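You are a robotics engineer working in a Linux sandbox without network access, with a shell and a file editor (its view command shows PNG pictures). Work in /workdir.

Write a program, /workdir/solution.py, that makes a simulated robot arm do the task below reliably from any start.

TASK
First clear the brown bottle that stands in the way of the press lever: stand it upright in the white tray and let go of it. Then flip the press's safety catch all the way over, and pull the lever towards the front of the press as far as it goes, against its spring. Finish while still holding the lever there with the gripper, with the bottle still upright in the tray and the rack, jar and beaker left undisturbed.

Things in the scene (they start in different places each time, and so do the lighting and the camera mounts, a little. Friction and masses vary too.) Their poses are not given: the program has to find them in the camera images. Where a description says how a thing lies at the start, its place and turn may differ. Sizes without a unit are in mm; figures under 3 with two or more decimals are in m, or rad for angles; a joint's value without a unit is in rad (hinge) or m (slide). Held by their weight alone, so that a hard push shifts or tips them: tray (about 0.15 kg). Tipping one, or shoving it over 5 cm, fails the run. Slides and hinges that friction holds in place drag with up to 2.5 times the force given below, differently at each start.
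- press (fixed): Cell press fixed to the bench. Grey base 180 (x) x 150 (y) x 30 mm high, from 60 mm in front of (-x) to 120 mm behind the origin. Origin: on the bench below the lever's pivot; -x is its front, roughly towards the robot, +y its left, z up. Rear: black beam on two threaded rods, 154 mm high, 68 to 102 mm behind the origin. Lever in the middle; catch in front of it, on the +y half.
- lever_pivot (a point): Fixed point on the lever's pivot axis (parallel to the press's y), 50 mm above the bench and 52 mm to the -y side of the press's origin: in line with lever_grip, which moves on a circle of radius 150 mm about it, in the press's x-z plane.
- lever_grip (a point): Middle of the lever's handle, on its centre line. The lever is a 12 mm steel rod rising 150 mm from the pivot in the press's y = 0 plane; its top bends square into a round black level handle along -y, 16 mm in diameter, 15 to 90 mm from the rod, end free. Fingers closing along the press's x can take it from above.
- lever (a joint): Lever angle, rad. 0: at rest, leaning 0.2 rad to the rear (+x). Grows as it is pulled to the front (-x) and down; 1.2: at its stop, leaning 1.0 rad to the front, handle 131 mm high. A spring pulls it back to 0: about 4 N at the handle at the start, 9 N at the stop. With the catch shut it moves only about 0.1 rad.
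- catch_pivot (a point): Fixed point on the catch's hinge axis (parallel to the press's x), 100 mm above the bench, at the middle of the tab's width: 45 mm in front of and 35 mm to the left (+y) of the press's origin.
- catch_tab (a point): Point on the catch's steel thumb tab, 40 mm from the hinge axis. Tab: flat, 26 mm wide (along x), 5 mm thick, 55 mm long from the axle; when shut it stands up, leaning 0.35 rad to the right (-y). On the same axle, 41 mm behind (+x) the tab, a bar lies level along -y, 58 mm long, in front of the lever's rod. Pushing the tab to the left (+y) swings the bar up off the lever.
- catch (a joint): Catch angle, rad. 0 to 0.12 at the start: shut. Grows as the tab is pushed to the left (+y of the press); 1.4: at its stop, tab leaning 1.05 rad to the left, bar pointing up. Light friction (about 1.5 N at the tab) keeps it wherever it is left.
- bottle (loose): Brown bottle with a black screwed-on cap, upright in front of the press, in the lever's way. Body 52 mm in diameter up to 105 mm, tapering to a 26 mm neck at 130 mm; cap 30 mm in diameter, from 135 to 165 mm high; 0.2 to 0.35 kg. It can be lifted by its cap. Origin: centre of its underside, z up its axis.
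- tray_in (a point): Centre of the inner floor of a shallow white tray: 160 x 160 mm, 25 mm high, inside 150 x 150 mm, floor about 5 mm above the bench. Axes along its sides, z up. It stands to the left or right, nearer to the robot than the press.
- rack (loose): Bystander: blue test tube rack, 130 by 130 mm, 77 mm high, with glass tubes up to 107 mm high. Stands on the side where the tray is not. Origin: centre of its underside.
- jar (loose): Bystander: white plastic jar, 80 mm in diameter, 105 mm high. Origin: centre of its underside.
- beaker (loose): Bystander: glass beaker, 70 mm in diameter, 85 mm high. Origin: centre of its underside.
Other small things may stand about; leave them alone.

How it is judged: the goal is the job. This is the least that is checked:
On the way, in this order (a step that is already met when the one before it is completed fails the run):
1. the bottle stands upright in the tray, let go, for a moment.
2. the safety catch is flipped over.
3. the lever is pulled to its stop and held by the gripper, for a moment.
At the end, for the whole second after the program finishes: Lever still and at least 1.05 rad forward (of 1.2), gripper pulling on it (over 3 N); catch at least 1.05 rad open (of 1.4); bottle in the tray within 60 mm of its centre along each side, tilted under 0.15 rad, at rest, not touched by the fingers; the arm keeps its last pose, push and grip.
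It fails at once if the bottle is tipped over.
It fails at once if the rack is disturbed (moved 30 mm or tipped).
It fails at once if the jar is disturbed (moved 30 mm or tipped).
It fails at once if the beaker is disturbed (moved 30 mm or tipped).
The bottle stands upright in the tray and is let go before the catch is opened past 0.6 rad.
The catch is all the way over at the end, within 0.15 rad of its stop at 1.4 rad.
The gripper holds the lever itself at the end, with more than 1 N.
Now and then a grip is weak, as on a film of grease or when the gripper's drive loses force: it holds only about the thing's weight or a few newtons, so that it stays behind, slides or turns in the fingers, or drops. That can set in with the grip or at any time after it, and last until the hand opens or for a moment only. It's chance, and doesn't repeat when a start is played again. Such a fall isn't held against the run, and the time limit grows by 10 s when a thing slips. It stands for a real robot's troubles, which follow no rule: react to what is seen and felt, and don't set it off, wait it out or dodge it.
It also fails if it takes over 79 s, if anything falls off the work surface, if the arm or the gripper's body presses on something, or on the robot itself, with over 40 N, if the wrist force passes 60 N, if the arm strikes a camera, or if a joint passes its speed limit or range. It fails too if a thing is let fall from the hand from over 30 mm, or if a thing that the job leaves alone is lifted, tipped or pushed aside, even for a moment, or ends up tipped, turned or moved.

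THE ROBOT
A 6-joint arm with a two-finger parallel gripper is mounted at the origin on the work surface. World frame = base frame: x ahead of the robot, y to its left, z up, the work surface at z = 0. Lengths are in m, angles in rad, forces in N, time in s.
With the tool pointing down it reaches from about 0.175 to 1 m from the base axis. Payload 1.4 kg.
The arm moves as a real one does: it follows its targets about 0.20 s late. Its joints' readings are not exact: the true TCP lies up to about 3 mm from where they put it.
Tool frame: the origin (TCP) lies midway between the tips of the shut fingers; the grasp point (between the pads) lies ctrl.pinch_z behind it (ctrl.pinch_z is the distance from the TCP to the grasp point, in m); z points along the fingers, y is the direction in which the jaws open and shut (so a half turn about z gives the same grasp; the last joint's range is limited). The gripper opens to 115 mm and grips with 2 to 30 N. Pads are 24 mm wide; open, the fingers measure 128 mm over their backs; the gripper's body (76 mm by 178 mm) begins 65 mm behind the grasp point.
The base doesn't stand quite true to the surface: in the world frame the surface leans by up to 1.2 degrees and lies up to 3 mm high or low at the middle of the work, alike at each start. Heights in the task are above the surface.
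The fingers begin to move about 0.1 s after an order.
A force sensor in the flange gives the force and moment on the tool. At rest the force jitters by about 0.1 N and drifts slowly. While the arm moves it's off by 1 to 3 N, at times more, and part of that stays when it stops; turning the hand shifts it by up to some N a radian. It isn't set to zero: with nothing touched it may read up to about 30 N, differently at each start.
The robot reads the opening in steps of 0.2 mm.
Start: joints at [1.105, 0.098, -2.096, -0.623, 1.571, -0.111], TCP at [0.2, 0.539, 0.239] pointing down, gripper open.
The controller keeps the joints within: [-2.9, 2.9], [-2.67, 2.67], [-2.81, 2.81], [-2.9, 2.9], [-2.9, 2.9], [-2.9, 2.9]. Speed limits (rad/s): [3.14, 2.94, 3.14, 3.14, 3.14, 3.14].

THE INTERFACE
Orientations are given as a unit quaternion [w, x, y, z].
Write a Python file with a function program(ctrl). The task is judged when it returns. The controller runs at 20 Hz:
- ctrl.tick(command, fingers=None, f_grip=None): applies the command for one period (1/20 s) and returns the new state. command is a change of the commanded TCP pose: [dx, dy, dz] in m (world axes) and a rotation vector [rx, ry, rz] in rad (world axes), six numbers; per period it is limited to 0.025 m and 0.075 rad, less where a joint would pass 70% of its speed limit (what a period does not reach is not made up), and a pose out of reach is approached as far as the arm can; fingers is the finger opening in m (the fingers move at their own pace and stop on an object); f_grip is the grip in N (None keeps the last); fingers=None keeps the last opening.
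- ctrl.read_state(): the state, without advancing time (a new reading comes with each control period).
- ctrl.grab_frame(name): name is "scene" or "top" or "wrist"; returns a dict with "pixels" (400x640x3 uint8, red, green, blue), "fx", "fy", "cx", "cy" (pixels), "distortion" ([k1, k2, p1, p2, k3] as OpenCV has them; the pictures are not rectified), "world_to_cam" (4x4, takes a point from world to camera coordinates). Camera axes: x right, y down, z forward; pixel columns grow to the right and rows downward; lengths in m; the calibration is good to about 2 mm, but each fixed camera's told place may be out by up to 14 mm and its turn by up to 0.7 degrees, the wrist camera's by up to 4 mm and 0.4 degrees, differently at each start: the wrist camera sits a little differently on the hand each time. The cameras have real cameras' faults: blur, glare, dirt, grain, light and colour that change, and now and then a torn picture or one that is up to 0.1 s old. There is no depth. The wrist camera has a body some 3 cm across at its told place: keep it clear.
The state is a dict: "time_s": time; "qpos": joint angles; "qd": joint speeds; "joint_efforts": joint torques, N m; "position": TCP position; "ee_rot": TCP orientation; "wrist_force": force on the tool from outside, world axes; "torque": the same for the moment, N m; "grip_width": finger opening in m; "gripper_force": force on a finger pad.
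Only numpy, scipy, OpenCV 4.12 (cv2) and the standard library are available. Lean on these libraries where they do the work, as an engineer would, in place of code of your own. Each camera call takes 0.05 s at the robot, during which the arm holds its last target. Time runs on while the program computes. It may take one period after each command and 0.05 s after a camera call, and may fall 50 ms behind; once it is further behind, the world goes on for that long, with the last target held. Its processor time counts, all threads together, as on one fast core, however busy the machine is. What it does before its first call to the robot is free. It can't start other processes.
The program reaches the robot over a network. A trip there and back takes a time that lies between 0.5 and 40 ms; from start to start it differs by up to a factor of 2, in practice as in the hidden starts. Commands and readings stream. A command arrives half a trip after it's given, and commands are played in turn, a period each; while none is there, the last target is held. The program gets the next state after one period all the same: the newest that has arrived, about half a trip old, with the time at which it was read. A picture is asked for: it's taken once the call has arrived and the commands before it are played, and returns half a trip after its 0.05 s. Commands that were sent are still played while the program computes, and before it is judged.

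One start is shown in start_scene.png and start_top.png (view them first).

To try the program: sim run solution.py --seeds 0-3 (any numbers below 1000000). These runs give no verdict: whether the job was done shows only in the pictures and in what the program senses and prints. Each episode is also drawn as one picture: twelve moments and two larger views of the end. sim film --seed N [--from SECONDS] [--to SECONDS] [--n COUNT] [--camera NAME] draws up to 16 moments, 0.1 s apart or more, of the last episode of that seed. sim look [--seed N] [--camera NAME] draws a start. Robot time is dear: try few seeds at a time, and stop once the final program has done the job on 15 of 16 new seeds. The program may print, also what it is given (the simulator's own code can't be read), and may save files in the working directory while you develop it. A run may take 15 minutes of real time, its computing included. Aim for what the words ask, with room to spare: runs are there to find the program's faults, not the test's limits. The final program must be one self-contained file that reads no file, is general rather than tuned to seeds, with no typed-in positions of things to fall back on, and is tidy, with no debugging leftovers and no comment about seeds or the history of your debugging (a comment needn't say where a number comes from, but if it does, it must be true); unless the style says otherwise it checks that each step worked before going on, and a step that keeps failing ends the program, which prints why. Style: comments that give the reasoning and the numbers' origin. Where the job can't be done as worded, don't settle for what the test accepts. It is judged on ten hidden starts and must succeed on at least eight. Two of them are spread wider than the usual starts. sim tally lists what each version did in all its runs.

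View /workdir/start_scene.png

View /workdir/start_top.png

```bash
cd /workdir; ls -la; sim --help; sim run --help; sim look --help; sim film --help; nproc; python3 -V
```

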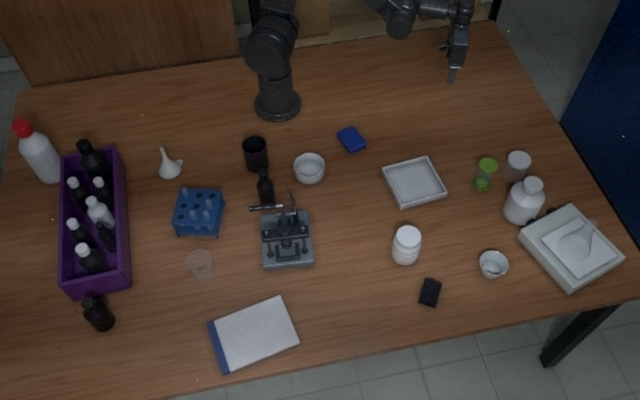

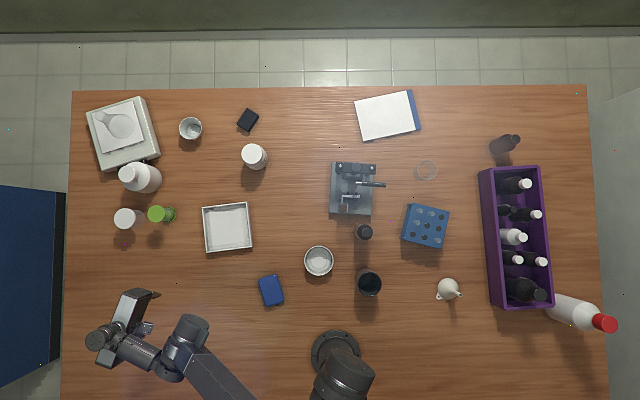

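```text
total 676
drwxr-xr-x  3 agent agent   4096 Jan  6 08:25 .
drwxr-xr-x 23 root  root    4096 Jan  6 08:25 ..
drwxr-xr-x  2 agent agent   4096 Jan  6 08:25 pics
-rw-r--r--  1 agent agent 295808 Jan  1  1970 start_scene.png
-rw-r--r--  1 agent agent 377873 Jan  1  1970 start_top.png
usage: sim [-h] {run,look,film,tally} ...

positional arguments:
  {run,look,film,tally}

options:
  -h, --help            show this help message and exit
usage: sim run [-h] [--seeds SEEDS] [--film] program

positional arguments:
  program

options:
  -h, --help     show this help message and exit
  --seeds SEEDS
  --film
usage: sim look [-h] [--seed SEED] [--camera CAMERA]

options:
  -h, --help       show this help message and exit
  --seed SEED
  --camera CAMERA
usage: sim film [-h] [--seed SEED] [--from START] [--to STOP] [--n N]
                [--camera CAMERA]

options:
  -h, --help       show this help message and exit
  --seed SEED
  --from START
  --to STOP
  --n N
  --camera CAMERA
4
Python 3.13.15
```

```bash
cd /workdir; for s in 1 2 3 4 5 6; do sim look --seed $s --camera top; done; sim look --seed 1 --camera wrist; sim look --seed 1; ls pics; sim tally; python3 -c "import matplotlib; print('mpl')"; pip list 2>/dev/null
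```

```text
picture: /workdir/pics/look_1.png
picture: /workdir/pics/look_2.png
picture: /workdir/pics/look_3.png
picture: /workdir/pics/look_4.png
picture: /workdir/pics/look_5.png
picture: /workdir/pics/look_6.png
picture: /workdir/pics/look_7.png
picture: /workdir/pics/look_8.png
look_1.png
look_2.png
look_3.png
look_4.png
look_5.png
look_6.png
look_7.png
look_8.png
no runs yet
Traceback (most recent call last):
  File "<string>", line 1, in <module>
    import matplotlib; print('mpl')
    ^^^^^^^^^^^^^^^^^
ModuleNotFoundError: No module named 'matplotlib'
```

```bash
cd /workdir; python3 -c "
import cv2,numpy as np
ims=[cv2.imread(f'pics/look_{i}.png') for i in range(1,9)]
print([i.shape for i in ims])
cv2.imwrite('m.png',np.vstack([np.hstack(ims[i:i+2]) for i in range(0,8,2)]))"
```

View /workdir/m.png

```text
[(400, 640, 3), (400, 640, 3), (400, 640, 3), (400, 640, 3), (400, 640, 3), (400, 640, 3), (400, 640, 3), (400, 640, 3)]
```

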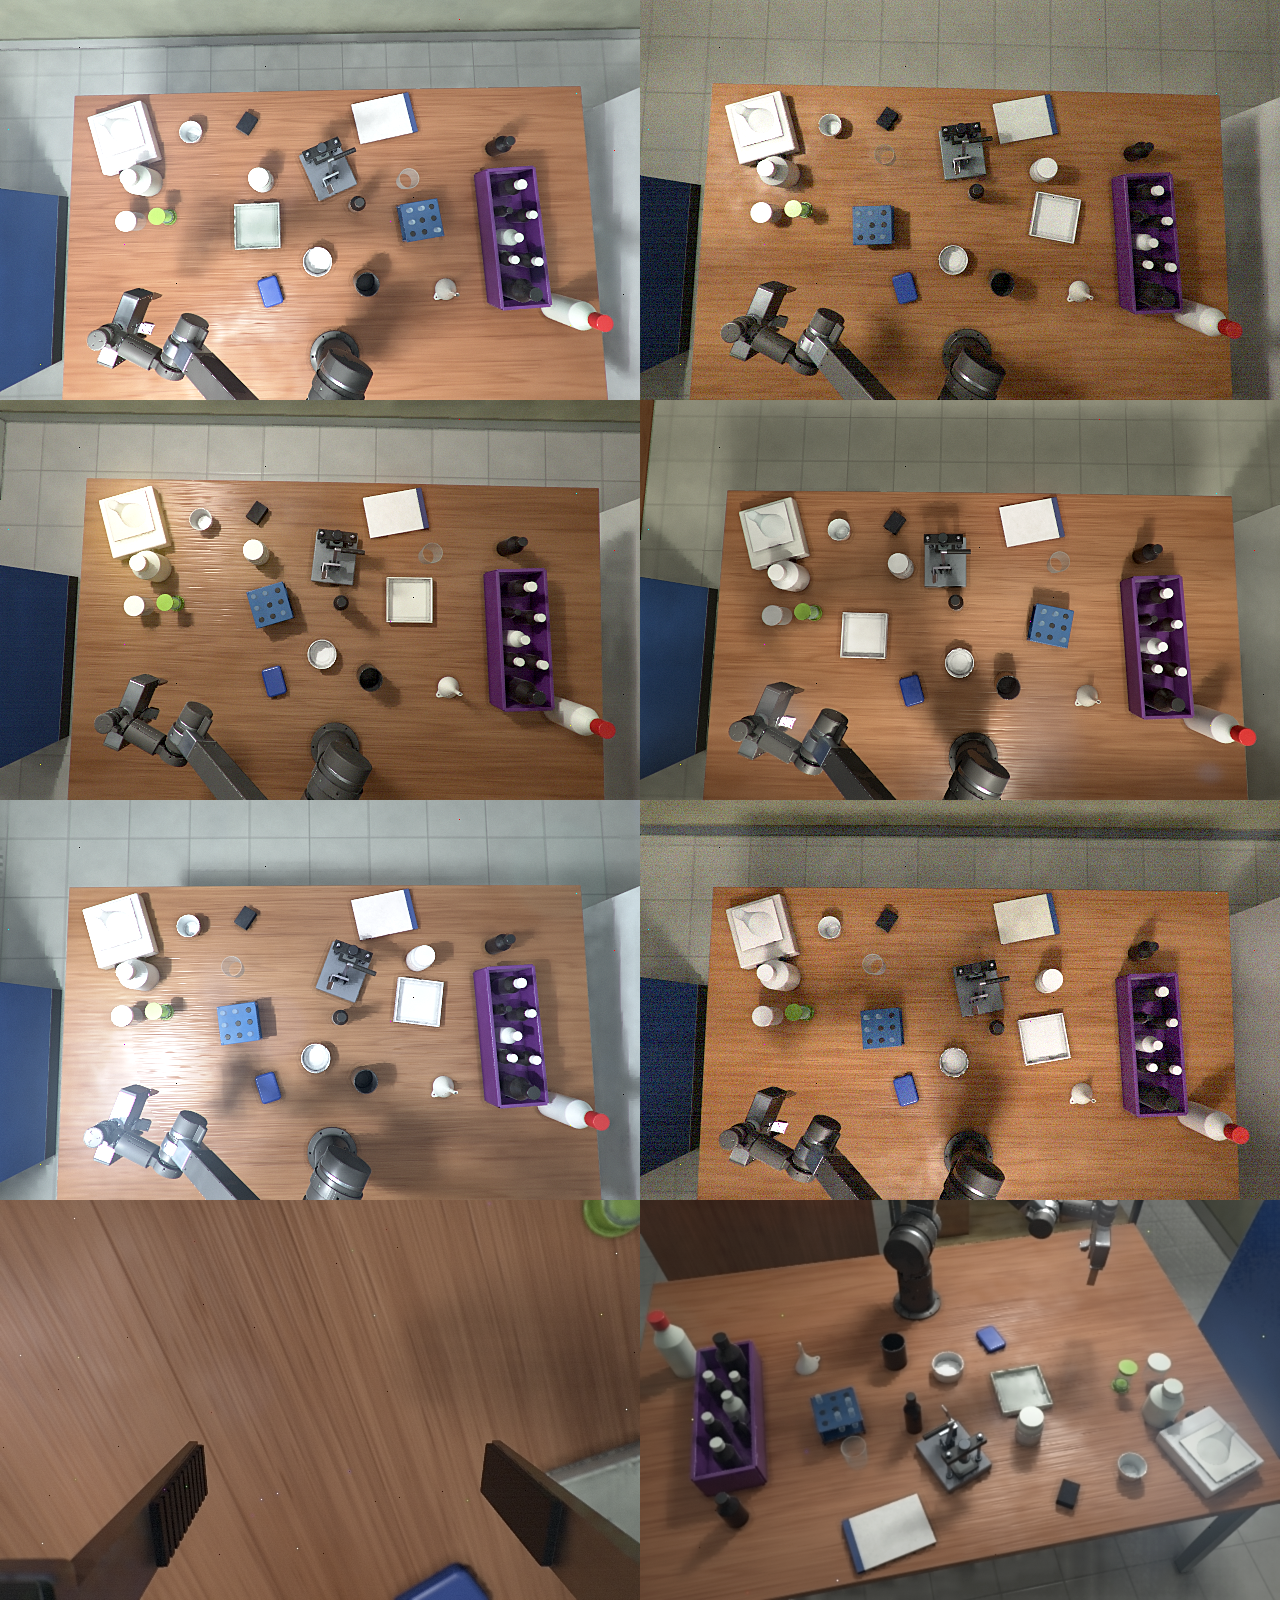

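```bash
cd /workdir; mkdir -p data; cat > probe0.py <<'E'
import numpy as np, pickle, time
from scipy.spatial.transform import Rotation as Ro
np.set_printoptions(precision=4,suppress=True)
def program(ctrl):
    s=ctrl.read_state(); print(s, ctrl.pinch_z, [a for a in dir(ctrl) if a[0]!='_'])
    out={}
    for n in ['top','scene','wrist']:
        f=ctrl.grab_frame(n); out[n]=f
        print(n,{k:v for k,v in f.items() if k!='pixels'}); print(np.linalg.inv(f['world_to_cam']))
    R=Ro.from_quat(np.roll(s['ee_rot'],-1)).as_matrix(); T=np.eye(4);T[:3,:3]=R;T[:3,3]=s['position']
    print(T); print(np.linalg.inv(T)@np.linalg.inv(f['world_to_cam']))
    pickle.dump(out,open('data/p0.pkl','wb'))
E
sim run probe0.py --seeds 1
```

```text
seed 1: ran (1.53 s)
  peaks (forces smoothed over 0.04 s; joint_speed as a share of its limit): {'wrist_N': 0.02, 'joint_speed': 0.0}
  printed:
    {'time_s': 0.0, 'qpos': array([ 1.1046,  0.0986, -2.0971, -0.6224,  1.5708, -0.1114]), 'qd': array([-0.0003,  0.    , -0.0013, -0.0012,  0.0007,  0.0008]), 'joint_efforts': array([  0.2096, -17.787 ,  14.0409,  -2.2815,   0.0166,   0.0138]), 'position': array([0.1994, 0.5385, 0.2373]), 'ee_rot': array([ 0.0006,  0.8208,  0.5712, -0.0011]), 'wrist_force': array([  1.7131, -11.6866,  -5.2019]), 'torque': array([-0.1237,  0.0475, -0.1377]), 'gripper_force': 0.0, 'grip_width': 0.11505599999999999} 0.0115 ['PlanningError', 'grab_frame', 'pinch_z', 'read_state', 'tick']
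    top {'fx': 366.18, 'fy': 366.23, 'cx': 321.49, 'cy': 195.12, 'distortion': array([-0.033 ,  0.0374,  0.0003, -0.0001, -0.013 ]), 'world_to_cam': array([[-0.0198, -0.9998, -0.0105,  0.0635],
           [-0.9952,  0.0207, -0.0955,  0.5464],
           [ 0.0957,  0.0085, -0.9954,  1.2668],
           [ 0.    ,  0.    ,  0.    ,  1.    ]])}
    [[-0.0198 -0.9952  0.0957  0.4238]
     [-0.9998  0.0207  0.0085  0.0414]
     [-0.0105 -0.0955 -0.9954  1.3137]
     [ 0.      0.      0.      1.    ]]
    scene {'fx': 534.53, 'fy': 534.53, 'cx': 319.5, 'cy': 199.5, 'distortion': array([0., 0., 0., 0., 0.]), 'world_to_cam': array([[ 0.1919,  0.9813,  0.0147, -0.1582],
           [ 0.8086, -0.1496, -0.569 , -0.3594],
           [-0.5562,  0.1211, -0.8222,  1.9257],
           [ 0.    ,  0.    ,  0.    ,  1.    ]])}
    [[ 0.1919  0.8086 -0.5562  1.392 ]
     [ 0.9813 -0.1496  0.1211 -0.1318]
     [ 0.0147 -0.569  -0.8222  1.3811]
     [ 0.      0.      0.      1.    ]]
    wrist {'fx': 391.39, 'fy': 390.83, 'cx': 319.61, 'cy': 195.37, 'distortion': array([-0.0549,  0.062 ,  0.0002, -0.    , -0.021 ]), 'world_to_cam': array([[ 0.9376, -0.3477, -0.    ,  0.0136],
           [-0.3357, -0.9053,  0.2601,  0.5201],
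           [-0.0905, -0.2439, -0.9656,  0.5397],
           [ 0.    ,  0.    ,  0.    ,  1.    ]])}
    [[ 0.9376 -0.3357 -0.0905  0.2107]
     [-0.3477 -0.9053 -0.2439  0.6072]
     [-0.      0.2601 -0.9656  0.3858]
     [ 0.      0.      0.      1.    ]]
    [[ 0.3474  0.9377 -0.0011  0.1994]
     [ 0.9377 -0.3474 -0.0022  0.5385]
     [-0.0025 -0.0003 -1.      0.2373]
     [ 0.      0.      0.      1.    ]]
    [[-0.0003 -0.9662 -0.2577  0.068 ]
     [ 1.     -0.0003  0.0002 -0.0134]
     [-0.0002 -0.2577  0.9662 -0.1487]
     [ 0.      0.      0.      1.    ]]
1 run
```

```bash
cd /workdir; cat > probe1.py <<'E'
import numpy as np, pickle, time, os
from scipy.spatial.transform import Rotation as Ro
np.set_printoptions(precision=4,suppress=True)
def Rd(yaw): return Ro.from_euler('z',yaw)*Ro.from_euler('x',np.pi)
def program(ctrl):
    s=ctrl.read_state(); out=[]; log=[]
    P=s['position'].copy(); R=Ro.from_quat(np.roll(s['ee_rot'],-1))
    def snap(n):
        f=ctrl.grab_frame(n); f['name']=n; f['state']=ctrl.read_state(); out.append(f)
    def move(p,r,T):
        nonlocal P,R
        n=int(T*20); dp=np.array(p)-P; dr=(r*R.inv()).as_rotvec(); u=np.linspace(0,1,n+1); u=np.diff(u**3*(10-15*u+6*u*u))
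        for d in u: log.append(ctrl.tick(np.r_[dp*d,dr*d]))
        for i in range(10): log.append(ctrl.tick(np.zeros(6)))
        P=np.array(p,float);R=r; print(P,log[-1]['position'],log[-1]['qpos'],log[-1]['wrist_force'])
    for n in ['top','scene','top','scene']: snap(n)
    move([.25,.5,.35],R,1)
    move([.55,.0,.35],Rd(0),2.5); snap('wrist')
    move([.55,.0,.26],Rd(0),1); snap('wrist');snap('wrist')
    move([.47,.0,.26],Rd(0),1); snap('wrist')
    move([.58,.0,.26],Rd(-1.57),2.2); snap('wrist')
    move([.58,.0,.26],Rd(1.57),4.4); snap('wrist'); snap('top'); snap('scene')
    k=len(os.listdir('data'))
    pickle.dump((out,log),open('data/p1_%d.pkl'%time.time_ns(),'wb'))
E
sim run probe1.py --seeds 1-3; ls data
```

```text
seed 1: ran (17.34 s)
  peaks (forces smoothed over 0.04 s; joint_speed as a share of its limit): {'wrist_N': 0.61, 'joint_speed': 0.42}
  printed:
    [0.25 0.5  0.35] [0.2501 0.5008 0.3502] [ 0.9932 -0.0703 -1.981  -0.3384  1.5708 -0.2232] [  1.5909 -11.2264  -5.1996]
    [0.55 0.   0.35] [0.5502 0.0011 0.3514] [-0.1145 -0.0958 -2.0033 -0.3396  1.5708 -0.1151] [ -2.4835 -10.9007  -5.1465]
    [0.55 0.   0.26] [0.5505 0.0007 0.262 ] [-0.1151  0.0069 -2.1303 -0.5702  1.5708 -0.1151] [ -3.2033 -11.4252  -5.1573]
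    [0.47 0.   0.26] [0.4706 0.0007 0.2609] [-0.1348 -0.1886 -2.3074 -0.5498  1.5708 -0.1348] [ -1.7614 -12.1827  -4.6527]
    [0.58 0.   0.26] [0.5803 0.0007 0.2613] [-0.1082  0.0761 -2.0579 -0.5633  1.5682  1.4617] [-3.6819 -6.2337 -5.3254]
    [0.58 0.   0.26] [0.5804 0.0007 0.2611] [-0.1101  0.0764 -2.058  -0.5633  1.5734 -1.6801] [  2.8491 -10.6487  -5.6973]
seed 2: ran (17.21 s)
  peaks (forces smoothed over 0.04 s; joint_speed as a share of its limit): {'wrist_N': 0.61, 'joint_speed': 0.42}
  printed:
    [0.25 0.5  0.35] [0.2501 0.5008 0.3503] [ 0.9932 -0.0704 -1.981  -0.3384  1.5708 -0.2232] [ -0.3968  -4.9953 -18.0498]
    [0.55 0.   0.35] [0.5502 0.0011 0.3514] [-0.1145 -0.0958 -2.0033 -0.3396  1.5708 -0.1151] [ -1.4585  -4.7645 -17.0374]
    [0.55 0.   0.26] [0.5505 0.0007 0.2619] [-0.1151  0.0069 -2.1303 -0.5702  1.5708 -0.1151] [ -1.2499  -5.5257 -17.3189]
    [0.47 0.   0.26] [0.4706 0.0007 0.2609] [-0.1348 -0.1887 -2.3074 -0.5498  1.5708 -0.1348] [ -1.3065  -5.4504 -17.341 ]
    [0.58 0.   0.26] [0.5803 0.0007 0.2613] [-0.1082  0.0761 -2.0579 -0.5633  1.5682  1.4617] [ -3.3755  -3.7725 -17.5949]
    [0.58 0.   0.26] [0.5804 0.0007 0.2611] [-0.1101  0.0764 -2.058  -0.5633  1.5734 -1.6801] [ -0.4187  -3.7587 -16.9912]
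seed 3: ran (17.37 s)
  peaks (forces smoothed over 0.04 s; joint_speed as a share of its limit): {'wrist_N': 0.61, 'joint_speed': 0.42}
  printed:
    [0.25 0.5  0.35] [0.2501 0.5008 0.3502] [ 0.9932 -0.0703 -1.981  -0.3384  1.5708 -0.2232] [ 5.3716 -0.5854 -0.328 ]
    [0.55 0.   0.35] [0.5502 0.0011 0.3514] [-0.1145 -0.0958 -2.0033 -0.3396  1.5708 -0.1151] [ 5.4119 -0.6875  0.6089]
    [0.55 0.   0.26] [0.5505 0.0007 0.262 ] [-0.1151  0.0069 -2.1303 -0.5702  1.5708 -0.1151] [ 5.9182 -0.8224  0.736 ]
    [0.47 0.   0.26] [0.4706 0.0007 0.2609] [-0.1348 -0.1886 -2.3074 -0.5498  1.5708 -0.1348] [ 6.4294 -1.4469  0.3609]
    [0.58 0.   0.26] [0.5803 0.0007 0.2613] [-0.1082  0.0761 -2.0579 -0.5633  1.5682  1.4617] [ 3.8434 -1.7746  0.1146]
    [0.58 0.   0.26] [0.5804 0.0007 0.2611] [-0.1101  0.0764 -2.058  -0.5633  1.5734 -1.6801] [5.3938 0.0298 0.0406]
seed 1 drawn, picture: /workdir/pics/film_4_1.png
seed 2 drawn, picture: /workdir/pics/film_4_2.png
seed 3 drawn, picture: /workdir/pics/film_4_3.png
3 run
p0.pkl
p1_1799224065549361548.pkl
p1_1799224065950023784.pkl
p1_1799224066094625498.pkl
```

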